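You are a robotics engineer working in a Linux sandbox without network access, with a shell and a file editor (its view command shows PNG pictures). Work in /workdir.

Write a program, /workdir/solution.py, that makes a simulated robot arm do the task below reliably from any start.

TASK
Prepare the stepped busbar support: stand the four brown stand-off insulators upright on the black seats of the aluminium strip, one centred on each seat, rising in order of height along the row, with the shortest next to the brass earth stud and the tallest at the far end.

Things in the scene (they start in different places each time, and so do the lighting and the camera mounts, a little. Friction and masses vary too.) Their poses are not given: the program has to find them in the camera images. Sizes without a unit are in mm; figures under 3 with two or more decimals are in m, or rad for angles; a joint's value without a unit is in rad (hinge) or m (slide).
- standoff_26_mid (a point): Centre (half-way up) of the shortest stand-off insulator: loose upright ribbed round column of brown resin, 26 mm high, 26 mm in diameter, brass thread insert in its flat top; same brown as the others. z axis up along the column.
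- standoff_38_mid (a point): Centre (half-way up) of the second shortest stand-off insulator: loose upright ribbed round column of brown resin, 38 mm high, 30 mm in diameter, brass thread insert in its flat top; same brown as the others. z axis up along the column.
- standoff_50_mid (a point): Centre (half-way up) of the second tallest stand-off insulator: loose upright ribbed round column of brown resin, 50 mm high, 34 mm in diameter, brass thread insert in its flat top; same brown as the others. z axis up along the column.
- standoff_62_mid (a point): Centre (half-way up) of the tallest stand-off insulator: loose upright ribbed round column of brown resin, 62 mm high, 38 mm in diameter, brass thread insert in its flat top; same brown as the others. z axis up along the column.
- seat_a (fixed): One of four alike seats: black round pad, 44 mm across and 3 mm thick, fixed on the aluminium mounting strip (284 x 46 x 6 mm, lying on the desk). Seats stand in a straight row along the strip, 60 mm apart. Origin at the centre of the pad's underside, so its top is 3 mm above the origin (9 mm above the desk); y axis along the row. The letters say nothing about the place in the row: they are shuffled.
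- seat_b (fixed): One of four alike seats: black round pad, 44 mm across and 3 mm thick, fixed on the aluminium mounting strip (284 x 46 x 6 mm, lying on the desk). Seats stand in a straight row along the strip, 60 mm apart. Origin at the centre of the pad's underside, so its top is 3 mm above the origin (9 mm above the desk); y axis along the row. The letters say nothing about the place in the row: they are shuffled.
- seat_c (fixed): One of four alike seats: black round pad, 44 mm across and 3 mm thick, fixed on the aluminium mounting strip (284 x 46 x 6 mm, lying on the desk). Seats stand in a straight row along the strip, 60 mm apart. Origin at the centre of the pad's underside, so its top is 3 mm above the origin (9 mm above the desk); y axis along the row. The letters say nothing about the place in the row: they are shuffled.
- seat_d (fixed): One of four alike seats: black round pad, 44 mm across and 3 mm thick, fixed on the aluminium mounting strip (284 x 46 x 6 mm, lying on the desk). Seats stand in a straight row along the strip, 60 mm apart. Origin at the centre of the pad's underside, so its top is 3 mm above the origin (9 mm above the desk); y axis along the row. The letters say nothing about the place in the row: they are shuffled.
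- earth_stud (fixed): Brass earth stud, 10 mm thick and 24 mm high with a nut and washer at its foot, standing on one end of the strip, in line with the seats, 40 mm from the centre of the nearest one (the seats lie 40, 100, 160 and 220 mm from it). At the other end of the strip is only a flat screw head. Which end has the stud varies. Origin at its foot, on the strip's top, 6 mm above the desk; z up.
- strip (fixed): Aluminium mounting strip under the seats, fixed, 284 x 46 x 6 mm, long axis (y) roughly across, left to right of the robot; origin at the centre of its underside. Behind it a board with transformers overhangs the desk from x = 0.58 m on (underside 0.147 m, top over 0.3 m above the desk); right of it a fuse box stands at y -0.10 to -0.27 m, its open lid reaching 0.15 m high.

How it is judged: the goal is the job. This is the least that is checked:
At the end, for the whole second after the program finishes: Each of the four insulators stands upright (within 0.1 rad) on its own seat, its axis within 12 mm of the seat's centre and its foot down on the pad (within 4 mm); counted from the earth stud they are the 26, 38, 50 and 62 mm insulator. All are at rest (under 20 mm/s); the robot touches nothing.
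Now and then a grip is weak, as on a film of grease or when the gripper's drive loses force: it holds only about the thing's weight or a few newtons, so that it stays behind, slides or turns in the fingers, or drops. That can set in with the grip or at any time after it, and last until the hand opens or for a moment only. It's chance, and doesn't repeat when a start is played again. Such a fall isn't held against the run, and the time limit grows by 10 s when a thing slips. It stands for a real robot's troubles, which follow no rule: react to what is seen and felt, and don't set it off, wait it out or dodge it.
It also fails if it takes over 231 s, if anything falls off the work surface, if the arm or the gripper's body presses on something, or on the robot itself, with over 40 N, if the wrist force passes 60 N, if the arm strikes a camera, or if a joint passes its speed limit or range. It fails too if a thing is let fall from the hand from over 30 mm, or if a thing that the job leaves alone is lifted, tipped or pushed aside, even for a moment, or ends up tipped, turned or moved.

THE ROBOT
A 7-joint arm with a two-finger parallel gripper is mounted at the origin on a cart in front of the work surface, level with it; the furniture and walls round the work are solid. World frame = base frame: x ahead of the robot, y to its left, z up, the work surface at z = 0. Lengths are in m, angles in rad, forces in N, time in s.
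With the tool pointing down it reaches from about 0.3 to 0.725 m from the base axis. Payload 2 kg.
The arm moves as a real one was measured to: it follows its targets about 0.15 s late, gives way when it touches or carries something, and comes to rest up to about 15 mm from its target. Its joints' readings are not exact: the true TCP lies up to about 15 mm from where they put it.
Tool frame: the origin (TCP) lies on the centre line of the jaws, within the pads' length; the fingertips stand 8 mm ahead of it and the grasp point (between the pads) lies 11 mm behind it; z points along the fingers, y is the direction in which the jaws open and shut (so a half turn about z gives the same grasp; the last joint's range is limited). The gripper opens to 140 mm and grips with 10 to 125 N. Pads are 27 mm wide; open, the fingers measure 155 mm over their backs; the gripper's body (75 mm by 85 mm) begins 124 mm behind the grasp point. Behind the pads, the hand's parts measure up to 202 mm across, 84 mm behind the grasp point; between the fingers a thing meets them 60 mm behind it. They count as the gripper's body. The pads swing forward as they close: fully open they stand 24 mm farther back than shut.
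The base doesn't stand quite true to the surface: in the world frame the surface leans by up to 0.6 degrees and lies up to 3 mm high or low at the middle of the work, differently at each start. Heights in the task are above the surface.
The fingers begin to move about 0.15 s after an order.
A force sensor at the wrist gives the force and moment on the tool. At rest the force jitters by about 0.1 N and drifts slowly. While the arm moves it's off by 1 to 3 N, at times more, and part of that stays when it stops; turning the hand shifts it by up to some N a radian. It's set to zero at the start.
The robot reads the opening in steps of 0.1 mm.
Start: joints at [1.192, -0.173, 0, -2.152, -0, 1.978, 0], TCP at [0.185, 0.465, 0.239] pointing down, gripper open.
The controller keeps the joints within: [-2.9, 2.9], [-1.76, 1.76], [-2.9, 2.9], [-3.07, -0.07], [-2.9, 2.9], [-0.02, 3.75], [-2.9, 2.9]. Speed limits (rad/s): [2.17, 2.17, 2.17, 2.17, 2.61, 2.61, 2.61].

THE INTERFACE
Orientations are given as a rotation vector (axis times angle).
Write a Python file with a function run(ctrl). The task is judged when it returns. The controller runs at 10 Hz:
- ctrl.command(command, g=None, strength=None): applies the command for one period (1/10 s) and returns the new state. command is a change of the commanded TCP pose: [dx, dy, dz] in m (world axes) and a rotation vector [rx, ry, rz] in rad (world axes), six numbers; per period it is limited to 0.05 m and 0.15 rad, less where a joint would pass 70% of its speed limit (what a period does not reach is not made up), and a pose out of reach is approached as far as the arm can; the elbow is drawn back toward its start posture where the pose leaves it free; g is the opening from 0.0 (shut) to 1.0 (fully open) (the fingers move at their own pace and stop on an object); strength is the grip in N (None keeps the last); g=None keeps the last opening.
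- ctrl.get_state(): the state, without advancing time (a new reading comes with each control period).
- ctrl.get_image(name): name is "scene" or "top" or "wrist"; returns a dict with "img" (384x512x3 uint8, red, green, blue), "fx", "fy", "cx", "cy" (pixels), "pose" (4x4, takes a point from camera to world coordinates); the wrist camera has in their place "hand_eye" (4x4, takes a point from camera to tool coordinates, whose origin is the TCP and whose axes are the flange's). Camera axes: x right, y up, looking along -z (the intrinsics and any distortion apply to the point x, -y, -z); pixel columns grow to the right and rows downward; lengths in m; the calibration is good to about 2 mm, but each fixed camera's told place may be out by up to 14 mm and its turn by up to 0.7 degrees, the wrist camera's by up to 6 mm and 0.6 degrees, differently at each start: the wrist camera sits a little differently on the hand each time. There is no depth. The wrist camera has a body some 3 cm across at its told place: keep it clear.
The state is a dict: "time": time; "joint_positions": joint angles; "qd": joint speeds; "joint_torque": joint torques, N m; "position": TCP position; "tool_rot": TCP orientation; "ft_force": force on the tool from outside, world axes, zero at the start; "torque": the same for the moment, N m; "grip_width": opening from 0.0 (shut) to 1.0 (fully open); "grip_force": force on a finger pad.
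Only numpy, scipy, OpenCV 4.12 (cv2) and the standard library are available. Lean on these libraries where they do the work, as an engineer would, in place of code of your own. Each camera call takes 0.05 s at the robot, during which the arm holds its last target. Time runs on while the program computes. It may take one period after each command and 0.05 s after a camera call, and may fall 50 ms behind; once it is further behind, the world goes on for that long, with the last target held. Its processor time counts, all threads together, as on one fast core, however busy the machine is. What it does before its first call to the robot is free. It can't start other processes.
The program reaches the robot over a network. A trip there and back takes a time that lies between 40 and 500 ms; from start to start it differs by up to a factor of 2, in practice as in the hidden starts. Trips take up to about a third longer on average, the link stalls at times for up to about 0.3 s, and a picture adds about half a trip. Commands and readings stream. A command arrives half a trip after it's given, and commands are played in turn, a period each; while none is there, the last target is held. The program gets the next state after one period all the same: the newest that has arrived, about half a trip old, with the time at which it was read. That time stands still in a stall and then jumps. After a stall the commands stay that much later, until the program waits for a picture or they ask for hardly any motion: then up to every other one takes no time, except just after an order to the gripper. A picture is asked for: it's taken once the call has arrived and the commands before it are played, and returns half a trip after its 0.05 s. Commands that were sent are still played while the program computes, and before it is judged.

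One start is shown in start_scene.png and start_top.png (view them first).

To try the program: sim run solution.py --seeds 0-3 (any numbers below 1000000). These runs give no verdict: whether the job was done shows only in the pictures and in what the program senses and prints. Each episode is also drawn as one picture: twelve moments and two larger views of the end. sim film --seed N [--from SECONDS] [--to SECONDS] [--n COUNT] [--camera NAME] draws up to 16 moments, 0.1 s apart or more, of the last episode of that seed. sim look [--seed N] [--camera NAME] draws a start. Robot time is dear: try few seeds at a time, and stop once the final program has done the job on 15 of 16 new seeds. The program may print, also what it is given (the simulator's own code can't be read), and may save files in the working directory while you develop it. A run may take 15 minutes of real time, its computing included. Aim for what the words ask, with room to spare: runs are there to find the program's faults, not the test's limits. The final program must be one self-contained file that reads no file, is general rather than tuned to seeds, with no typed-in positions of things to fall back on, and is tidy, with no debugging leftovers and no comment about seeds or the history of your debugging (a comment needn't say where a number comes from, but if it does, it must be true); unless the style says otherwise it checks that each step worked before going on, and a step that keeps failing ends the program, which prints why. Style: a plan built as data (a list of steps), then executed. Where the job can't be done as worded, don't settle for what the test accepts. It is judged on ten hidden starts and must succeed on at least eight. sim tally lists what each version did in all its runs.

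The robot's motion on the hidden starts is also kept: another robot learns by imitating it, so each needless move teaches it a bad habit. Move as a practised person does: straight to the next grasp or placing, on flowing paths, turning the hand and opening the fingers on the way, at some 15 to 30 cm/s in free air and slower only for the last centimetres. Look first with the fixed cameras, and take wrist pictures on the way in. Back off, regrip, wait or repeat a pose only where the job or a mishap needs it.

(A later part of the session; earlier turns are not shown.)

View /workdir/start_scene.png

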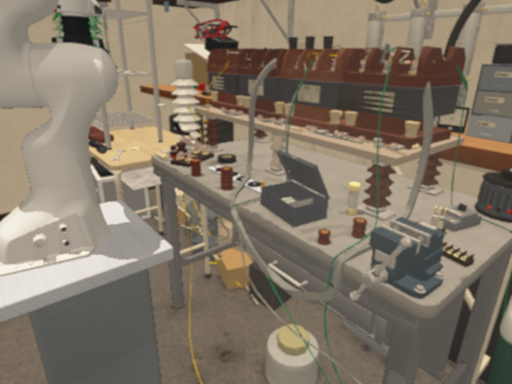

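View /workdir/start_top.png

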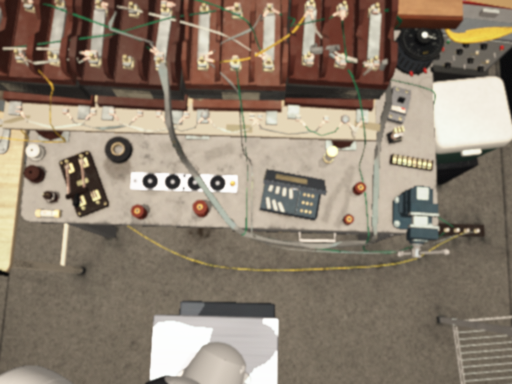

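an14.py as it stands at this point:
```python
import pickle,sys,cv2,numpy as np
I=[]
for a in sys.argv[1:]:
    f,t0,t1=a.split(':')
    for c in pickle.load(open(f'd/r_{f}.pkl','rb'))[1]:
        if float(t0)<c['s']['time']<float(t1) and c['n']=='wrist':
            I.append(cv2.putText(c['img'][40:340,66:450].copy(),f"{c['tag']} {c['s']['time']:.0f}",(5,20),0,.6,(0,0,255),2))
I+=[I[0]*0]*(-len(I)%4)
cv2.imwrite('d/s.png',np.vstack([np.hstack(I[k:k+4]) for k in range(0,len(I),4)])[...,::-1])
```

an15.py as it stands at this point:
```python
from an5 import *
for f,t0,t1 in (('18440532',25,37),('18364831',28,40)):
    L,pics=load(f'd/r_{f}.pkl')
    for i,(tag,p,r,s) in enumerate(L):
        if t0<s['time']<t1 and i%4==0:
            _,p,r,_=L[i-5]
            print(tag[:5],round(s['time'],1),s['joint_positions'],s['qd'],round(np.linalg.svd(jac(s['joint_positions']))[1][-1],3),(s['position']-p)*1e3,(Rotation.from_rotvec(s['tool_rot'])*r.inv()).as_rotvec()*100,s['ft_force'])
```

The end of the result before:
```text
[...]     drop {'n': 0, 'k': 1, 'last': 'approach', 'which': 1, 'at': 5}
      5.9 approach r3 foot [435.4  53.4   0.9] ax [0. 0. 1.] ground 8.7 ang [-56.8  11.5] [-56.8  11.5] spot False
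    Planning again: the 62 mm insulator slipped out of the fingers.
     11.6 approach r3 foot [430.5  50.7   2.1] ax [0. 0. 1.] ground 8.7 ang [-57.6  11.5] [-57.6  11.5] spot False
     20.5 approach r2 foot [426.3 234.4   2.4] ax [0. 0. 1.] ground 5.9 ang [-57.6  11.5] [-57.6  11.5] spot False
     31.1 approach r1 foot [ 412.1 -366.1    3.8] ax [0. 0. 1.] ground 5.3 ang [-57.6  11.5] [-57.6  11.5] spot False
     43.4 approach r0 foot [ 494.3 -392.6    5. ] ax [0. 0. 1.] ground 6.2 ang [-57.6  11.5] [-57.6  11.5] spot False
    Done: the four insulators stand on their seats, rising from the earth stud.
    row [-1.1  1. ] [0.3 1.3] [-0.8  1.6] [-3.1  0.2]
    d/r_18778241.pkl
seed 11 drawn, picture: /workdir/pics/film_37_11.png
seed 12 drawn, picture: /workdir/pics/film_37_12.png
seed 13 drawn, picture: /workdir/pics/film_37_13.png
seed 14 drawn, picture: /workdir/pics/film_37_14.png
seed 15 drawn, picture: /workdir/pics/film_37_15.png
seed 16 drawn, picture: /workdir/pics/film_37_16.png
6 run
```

```bash
cd /workdir; python3 an14.py 18687557:36:38 18664697:35:36 18717980:22:66; python3 - <<'E'
import pickle,cv2,numpy as np
I=[[c for c in pickle.load(open(f'd/r_{f}.pkl','rb'))[1] if c['n']=='top'][1]['img'][110:290] for f in (18664577,18772662)]
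cv2.imwrite('d/w.png',cv2.resize(np.vstack(I),None,fx=2.5,fy=2.5)[...,::-1])
E
```

View /workdir/d/s.png

View /workdir/d/w.png

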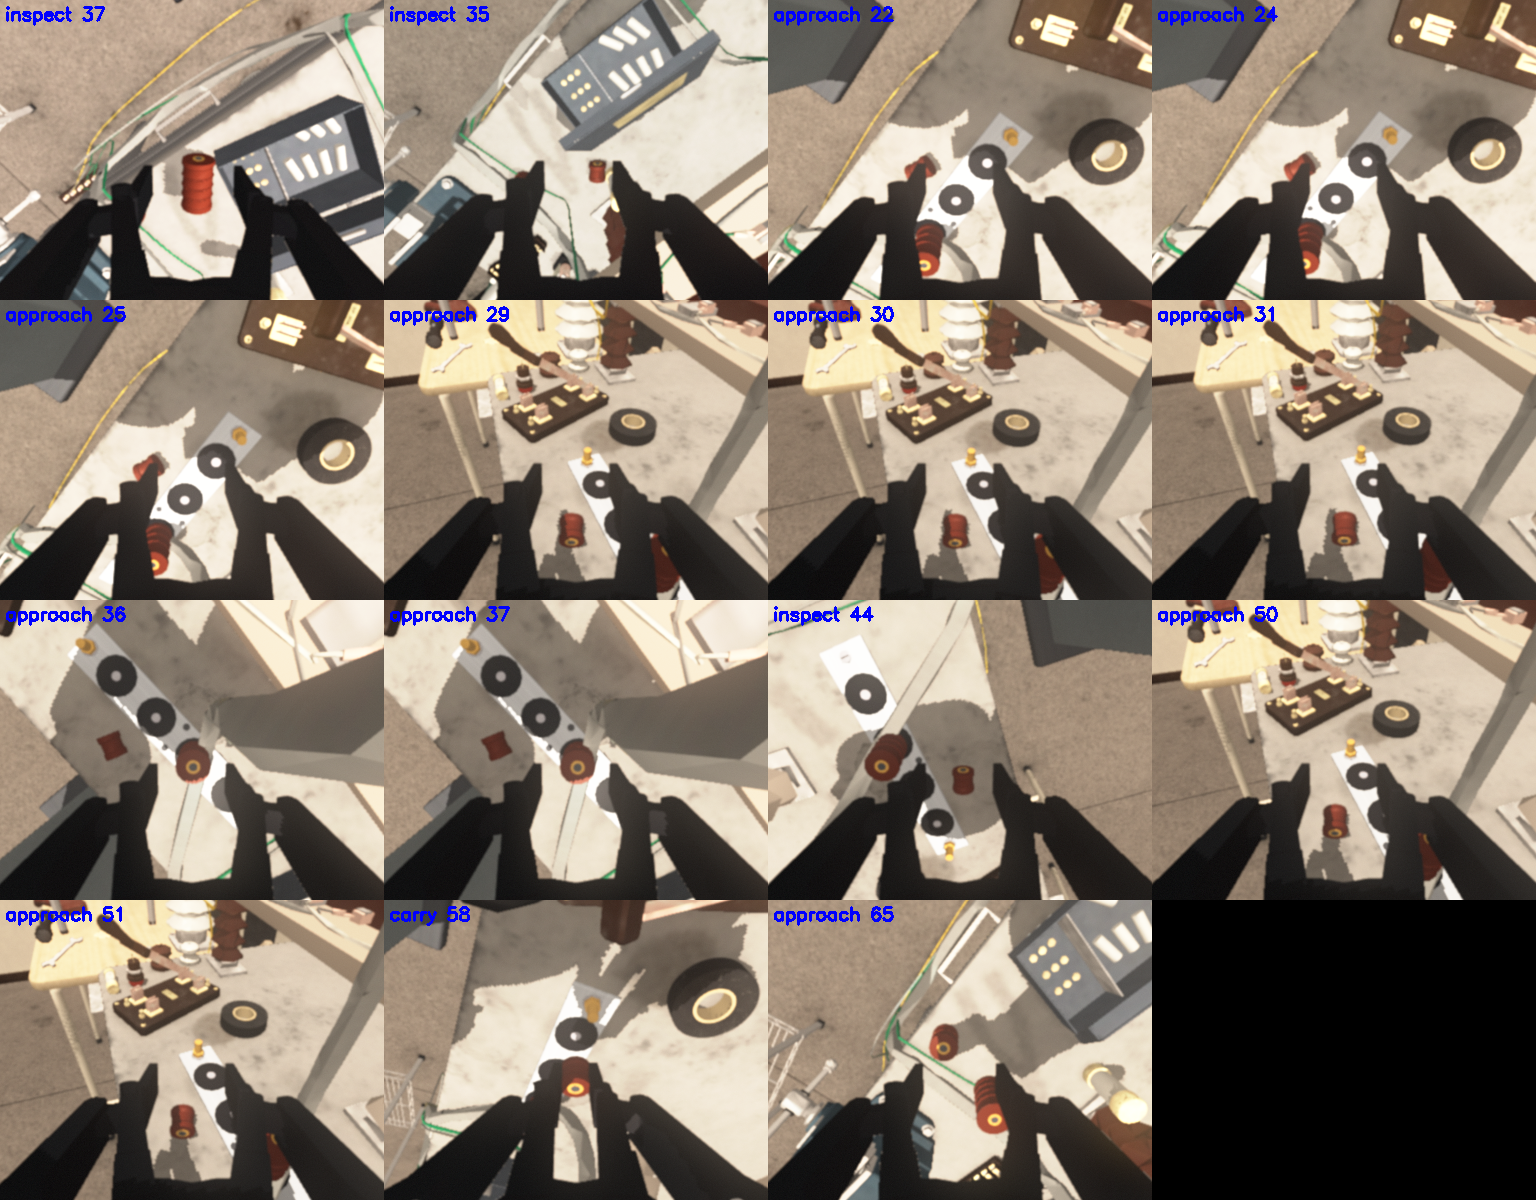

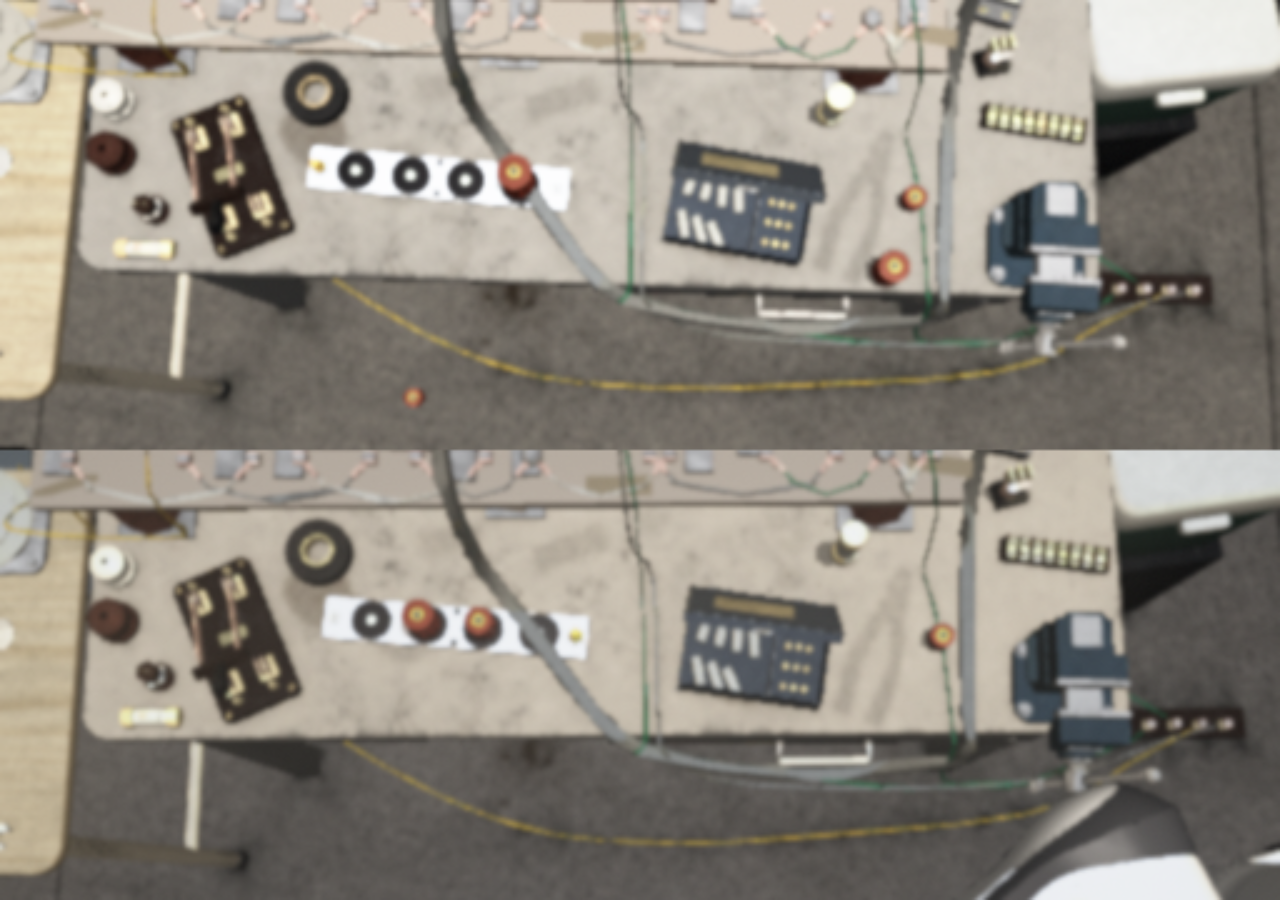

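```bash
cd /workdir; sed -i "s/(('18440532',25,37),('18364831',28,40))/(('18717980',53,68),)/; s/i%4==0/i%3==0/" an15.py; python3 an15.py; sed -n '/^class Job/,/# Moving/p' solution.py | sed -n '55,100p'
```

```text
carry 53.2 [-0.3  0.3 -0.  -2.6  1.4  2.1  0.3] [-0.   0.   0.1 -0.  -0.   0.   0. ] 0.206 [3.7 2.  6.1] [ 1.4  0.5 -2.5] [-0.1  0.1  0.3]
carry 53.5 [-0.3  0.3 -0.  -2.6  1.4  2.1  0.3] [-0.1  0.   0.  -0.  -0.   0.   0. ] 0.207 [2.4 2.6 6.3] [ 1.2 -0.3 -1.3] [-0.   0.   0.9]
carry 53.8 [-0.3  0.3  0.  -2.6  1.4  2.1  0.3] [-0.  0.  0.  0. -0.  0.  0.] 0.207 [ 1.9  2.  -1.9] [ 0.6 -1.7 -0.4] [-0.4  0.2  0.2]
carry 54.1 [-0.3  0.3  0.  -2.6  1.4  2.1  0.4] [-0.  -0.3  0.1  0.  -0.2 -0.1  0.3] 0.208 [  4.1  -8.  -45.1] [-2.4 -0.7 -1.3] [-0.4 -0.2 -1.1]
carry 54.4 [-0.3  0.1  0.1 -2.6  1.3  2.1  0.5] [ 0.  -0.5  0.2 -0.  -0.4  0.2  0.6] 0.208 [ 5.7  4.9 -4.9] [12.4 -3.  -3. ] [ 0.3 -0.5  1.3]
carry 54.7 [-0.3 -0.   0.1 -2.6  1.1  2.2  0.7] [ 0.2 -0.3  0.2  0.1 -0.6  0.3  0.7] 0.209 [-1.8  4.3 -2.3] [13.6 -1.7 -3.9] [-0.3  0.1 -1.3]
carry 55.0 [-0.2 -0.1  0.1 -2.5  0.9  2.3  0.9] [ 0.2 -0.1  0.1  0.1 -0.7  0.2  0.7] 0.217 [-4.2  4.7 -2. ] [13.2 -0.2 -3.7] [ 0.1  0.5 -0.3]
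carry 55.3 [-0.1 -0.1  0.2 -2.5  0.7  2.3  1.1] [ 0.2 -0.   0.1  0.2 -0.7  0.1  0.7] 0.215 [-6.6  4.3 -2.3] [12.3  1.3 -3.3] [-0.5 -0.5 -1.7]
carry 55.6 [-0.1 -0.1  0.2 -2.5  0.5  2.3  1.3] [ 0.2 -0.   0.1  0.1 -0.8  0.   0.6] 0.209 [-8.7  3.3 -2.2] [11.7  2.6 -3.4] [ 0.2 -0.6 -0.2]
carry 55.9 [-0.  -0.1  0.3 -2.4  0.3  2.3  1.5] [ 0.2  0.   0.1  0.1 -0.8  0.   0.6] 0.203 [-0.6  7.6  5.4] [13.6  0.1 -5.1] [ 1.1  0.3 -0.5]
carry 56.2 [ 0.  -0.1  0.3 -2.4  0.   2.3  1.7] [ 0.2  0.1  0.1  0.2 -0.8 -0.1  0.6] 0.197 [-8.6  4.8 -1.6] [11.9  1.1 -3.6] [ 0.2  0.6 -0.3]
carry 56.5 [ 0.1 -0.   0.3 -2.3 -0.2  2.3  1.9] [ 0.3  0.2  0.   0.2 -0.7 -0.2  0.5] 0.194 [-9.8  3.9 -1.9] [12.1  2.4 -3.2] [ 0.4 -0.2 -0.8]
carry 56.8 [ 0.2  0.   0.3 -2.3 -0.4  2.2  2. ] [ 0.3  0.2  0.   0.2 -0.7 -0.2  0.5] 0.194 [-13.3   4.1  -3.1] [12.2  4.1 -2.8] [-0.3 -0.  -0.4]
carry 57.1 [ 0.3  0.1  0.3 -2.2 -0.6  2.1  2.2] [ 0.3  0.3  0.   0.2 -0.6 -0.2  0.4] 0.194 [-15.2  -0.6  -0.6] [10.4  4.8 -2.2] [ 0.5 -0.4 -0.7]
set_d 58.3 [ 0.4  0.3  0.2 -2.1 -0.7  2.1  2.3] [-0.  0. -0. -0. -0.  0.  0.] 0.198 [-9.6 -5.  -5. ] [-1.   2.8 -0.4] [ 0.2  0.  -0.2]
set_d 58.6 [ 0.4  0.3  0.2 -2.1 -0.7  2.1  2.3] [-0. -0.  0. -0. -0. -0.  0.] 0.198 [-4.7 -5.4  0.6] [-1.5  1.3  0.3] [ 0.   0.1 -0.3]
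set_d 58.9 [ 0.4  0.3  0.2 -2.1 -0.7  2.1  2.3] [ 0.1  0.  -0.1  0.   0.1 -0.  -0. ] 0.198 [-0.5 -4.9  6.9] [-0.7 -1.5  0. ] [-0.2  0.   0.1]
set_d 59.2 [ 0.5  0.3  0.2 -2.1 -0.7  2.1  2.3] [ 0.2  0.2 -0.2  0.  -0.   0.1  0.2] 0.199 [-16.2  -6.4  12. ] [ 0.6  4.1 -0.9] [0.3 1.1 0.5]
set_d 59.5 [ 0.5  0.3  0.1 -2.1 -0.7  2.2  2.3] [ 0.1  0.1 -0.1  0.  -0.   0.1  0. ] 0.199 [-9.1 -4.   6. ] [-0.2  2.6 -0.3] [-0.3  0.4 -1.2]
set_d 59.8 [ 0.6  0.3  0.1 -2.1 -0.7  2.2  2.3] [ 0.1  0.  -0.1 -0.  -0.   0.   0. ] 0.199 [-1.4 -6.   8.9] [-1.9  0.4  1.5] [-0.4  0.2  3. ]
relea 60.1 [ 0.6  0.3  0.1 -2.1 -0.7  2.2  2.3] [ 0.1 -0.  -0.1  0.   0.   0.  -0. ] 0.199 [ 0.8 -7.  12.8] [-2.3 -1.   0.8] [0.  0.7 5.9]
relea 60.4 [ 0.6  0.3  0.1 -2.1 -0.7  2.2  2.3] [ 0.1  0.  -0.1  0.   0.   0.   0. ] 0.2 [ 0.8 -6.9 14.6] [-2.3 -2.1 -0.7] [-0.5  0.6  7.7]
appro 60.7 [ 0.6  0.4  0.  -2.1 -0.7  2.2  2.3] [ 0.1  0.1 -0.1  0.   0.   0.1 -0. ] 0.199 [-1.9 -6.3  3.7] [-1.6 -0.9 -0.9] [-0.2  0.1 -1. ]
appro 61.0 [ 0.6  0.4  0.  -2.1 -0.7  2.2  2.3] [ 0.1  0.  -0.1  0.   0.   0.  -0. ] 0.199 [-1.8 -6.2  3.5] [-1.8 -0.9 -1. ] [-0.5 -0.   1.1]
appro 61.3 [ 0.7  0.4 -0.  -2.1 -0.7  2.2  2.3] [ 0.1 -0.  -0.1  0.   0.   0.  -0. ] 0.199 [ 0.4 -1.2 -4. ] [-0.4 -1.3 -0.4] [-0.2  0.1  0.8]
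appro 61.6 [ 0.7  0.3 -0.  -2.1 -0.7  2.2  2.3] [ 0.  -0.2 -0.   0.   0.1 -0.3 -0.2] 0.198 [  8.4   7.2 -43.4] [ 1.1 -2.   0.2] [ 0.   0.  -2.6]
appro 61.9 [ 0.7  0.2 -0.  -2.1 -0.6  2.1  2.2] [-0.  -0.7 -0.2 -0.1  0.1 -0.3 -0.5] 0.199 [ 16.   34.5 -37.4] [-2.7 -2.7 -2. ] [ 0.7 -0.2  0.1]
appro 62.2 [ 0.6 -0.  -0.1 -2.2 -0.6  2.1  2. ] [-0.3 -0.7 -0.2 -0.5 -0.   0.2 -0.6] 0.207 [  9.7  28.3 -11.1] [-7.7 -0.4 -6.7] [-0.9 -0.2  0.4]
appro 62.5 [ 0.5 -0.2 -0.2 -2.4 -0.6  2.1  1.8] [-0.3 -0.5 -0.3 -0.4 -0.   0.3 -0.7] 0.212 [10.7 28.2 -2.6] [-8.  -0.4 -7. ] [ 2.1 -1.6  0.7]
appro 62.8 [ 0.4 -0.3 -0.3 -2.5 -0.6  2.2  1.6] [-0.4 -0.4 -0.4 -0.2  0.1  0.2 -0.9] 0.211 [ 7.  26.1  0.3] [-7.8 -0.  -7. ] [-0.1 -0.   0.7]
appro 63.1 [ 0.3 -0.4 -0.4 -2.5 -0.6  2.3  1.3] [-0.3 -0.1 -0.4 -0.   0.2  0.2 -1. ] 0.201 [ 2.8 27.8  0.3] [-6.7  0.4 -6.5] [-1.1 -1.2 -0.6]
appro 63.4 [ 0.2 -0.4 -0.5 -2.5 -0.5  2.3  1. ] [-0.3 -0.  -0.4  0.1  0.3  0.1 -1. ] 0.187 [ 0.5 30.7  3.2] [-5.6 -0.3 -5.7] [-0.  -1.3 -0.6]
appro 63.7 [ 0.2 -0.4 -0.6 -2.5 -0.4  2.3  0.7] [-0.2  0.3 -0.4  0.3  0.4  0.1 -1. ] 0.169 [-7.8 47.1  4.5] [-1.6  0.4 -3.3] [ 0.4 -0.7  2.9]
appro 64.0 [ 0.1 -0.2 -0.7 -2.4 -0.3  2.4  0.5] [-0.2  0.6 -0.3  0.1  0.6  0.6 -0.8] 0.139 [-13.8  35.7  33.5] [ 2.6  1.5 -0.5] [-1.2  0.1  1.1]
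grasp 65.1 [-0.1  0.  -0.6 -2.4 -0.1  2.6  0.3] [-0.  0.  0.  0. -0. -0.  0.] 0.131 [-7.9  2.8 -7.4] [ 0.4  3.3 -0.8] [ 0.2  0.2 -0.1]
grasp 65.4 [-0.1  0.  -0.6 -2.4 -0.1  2.6  0.3] [ 0.  0. -0. -0.  0.  0.  0.] 0.131 [-4.7  1.9 -2.3] [ 0.4  2.3 -1.1] [-0.1  0.1  0. ]
grasp 65.7 [-0.1  0.  -0.6 -2.4 -0.1  2.6  0.3] [-0.1  0.   0.1  0.   0.1  0.  -0.1] 0.132 [-6.   3.   1.9] [ 0.1  3.2 -1. ] [-0.2  0.1 -0.4]
grasp 66.0 [-0.1  0.  -0.6 -2.4 -0.   2.7  0.2] [-0.3  0.2  0.2 -0.2  0.3  0.4 -0.4] 0.132 [ 2.1 11.6 27. ] [ 1.4  2.5 -0.9] [1.2 0.1 1.7]
grasp 66.3 [-0.2  0.1 -0.5 -2.4  0.1  2.8  0.1] [-0.2  0.3  0.3 -0.   0.2  0.3 -0.1] 0.125 [-7.   5.  13.4] [ 1.3  1.6 -1.4] [-0.5 -0.3 -1.3]
grasp 66.6 [-0.3  0.2 -0.4 -2.4  0.1  2.8  0.1] [-0.2  0.   0.1  0.   0.   0.  -0. ] 0.13 [-4.7  5.2  2.1] [ 1.1  1.3 -1.1] [-0.2  0.1 -0.3]
grasp 66.9 [-0.3  0.2 -0.4 -2.4  0.1  2.8  0.1] [-0.1 -0.   0.1  0.  -0.   0.  -0. ] 0.134 [-3.6  7.1  0.6] [ 2.1  0.6 -0.6] [-0.1 -0.2  0.2]
grasp 67.2 [-0.3  0.2 -0.4 -2.4  0.1  2.8  0.1] [-0.1 -0.   0.1  0.  -0.1  0.   0. ] 0.138 [-2.7  6.3  0.6] [1.6 0.7 0.5] [-0.3  0.6  2.8]
carry 67.5 [-0.4  0.2 -0.3 -2.4  0.1  2.8  0.1] [-0.1  0.   0.1  0.  -0.1  0.   0. ] 0.142 [-2.1  5.3  0.6] [1.4 0.7 0.7] [-0.3  0.8  4.1]
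carry 67.8 [-0.4  0.2 -0.3 -2.4  0.1  2.8  0.1] [-0.1  0.   0.1  0.  -0.   0.   0. ] 0.147 [ 0.1  3.1 -0.2] [0.8 0.2 0.7] [-0.7  1.2  4.6]
        self.clutter = [p for i, (_, p) in enumerate(blobs) if i not in chosen]

    def sight_strip(self, view, afresh=False):
        strip, doubt = self.layout.strip, 0.002
        if afresh or not self.strip_sighted:
            heights = strip.centre[2] + np.linspace(-0.016, 0.016, 5)
            strip, doubt = match_strip(view, strip.centre, [0.02, 0.02], [strip.heading], heights), 0.01
        strip = fit_strip(view, strip, doubt)
        if strip is not None:
            self.layout.strip, self.strip_sighted = strip, True

    def sight_column(self, view, rank):
        """Update a column from a wrist picture of the place where it should be."""
        expected = self.layout.columns[rank]
        doubt = 0.004 if self.strip_sighted else 0.01
        reach = 0.06 if expected.upright else 0.1    # a fallen one may have rolled
        view = view.only(expected, reach + 0.01, self.layout.others(rank))
        fits = [(*recognise(view, blob, rank, self.ground, doubt), blob)
                for blob, p in self.blobs_on_desk(view)
                if np.linalg.norm((p - expected.centre)[:2]) < reach]
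        column, misfit, blob = min(fits, key=lambda fit: fit[1], default=(None, np.inf, None))
        if blob is not None and rank in self.unsighted and misfit > WORST_MISFIT / 2:
            for other in self.unsighted - {rank}:
                if recognise(view, blob, other, self.ground, doubt)[1] < misfit / 2:
                    self.layout.columns[rank] = standing(rank, self.layout.columns[other].foot)
                    self.layout.columns[other] = standing(other, expected.foot)
                    raise Mishap(f"{name(other)} was taken for {name(rank)}")
        if misfit > WORST_MISFIT:
            self.forget(rank)
            raise Mishap(f"{name(rank)} is not where it was expected")
        self.layout.columns[rank] = column
        end_in_sight = blob.insert is not None or column.axis @ unit(view.eye - column.foot) < -0.25
        self.unsure = self.unsure - {rank} if end_in_sight else self.unsure | {rank}
        if rank in self.unsighted and column.upright:
            self.unsighted.remove(rank)
            self.shift_unsighted(column.centre - expected.centre)
        return column

    def shift_unsighted(self, shift):
        """Pass a correction found by the wrist camera on to what only the top camera has seen."""
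        self.top_shift = self.top_shift + shift
        for rank in self.unsighted:
            self.layout.columns[rank].centre += shift
        if not self.strip_sighted:
            self.layout.strip.centre += shift
        self.layout.spots = [spot + shift for spot in self.layout.spots]
```

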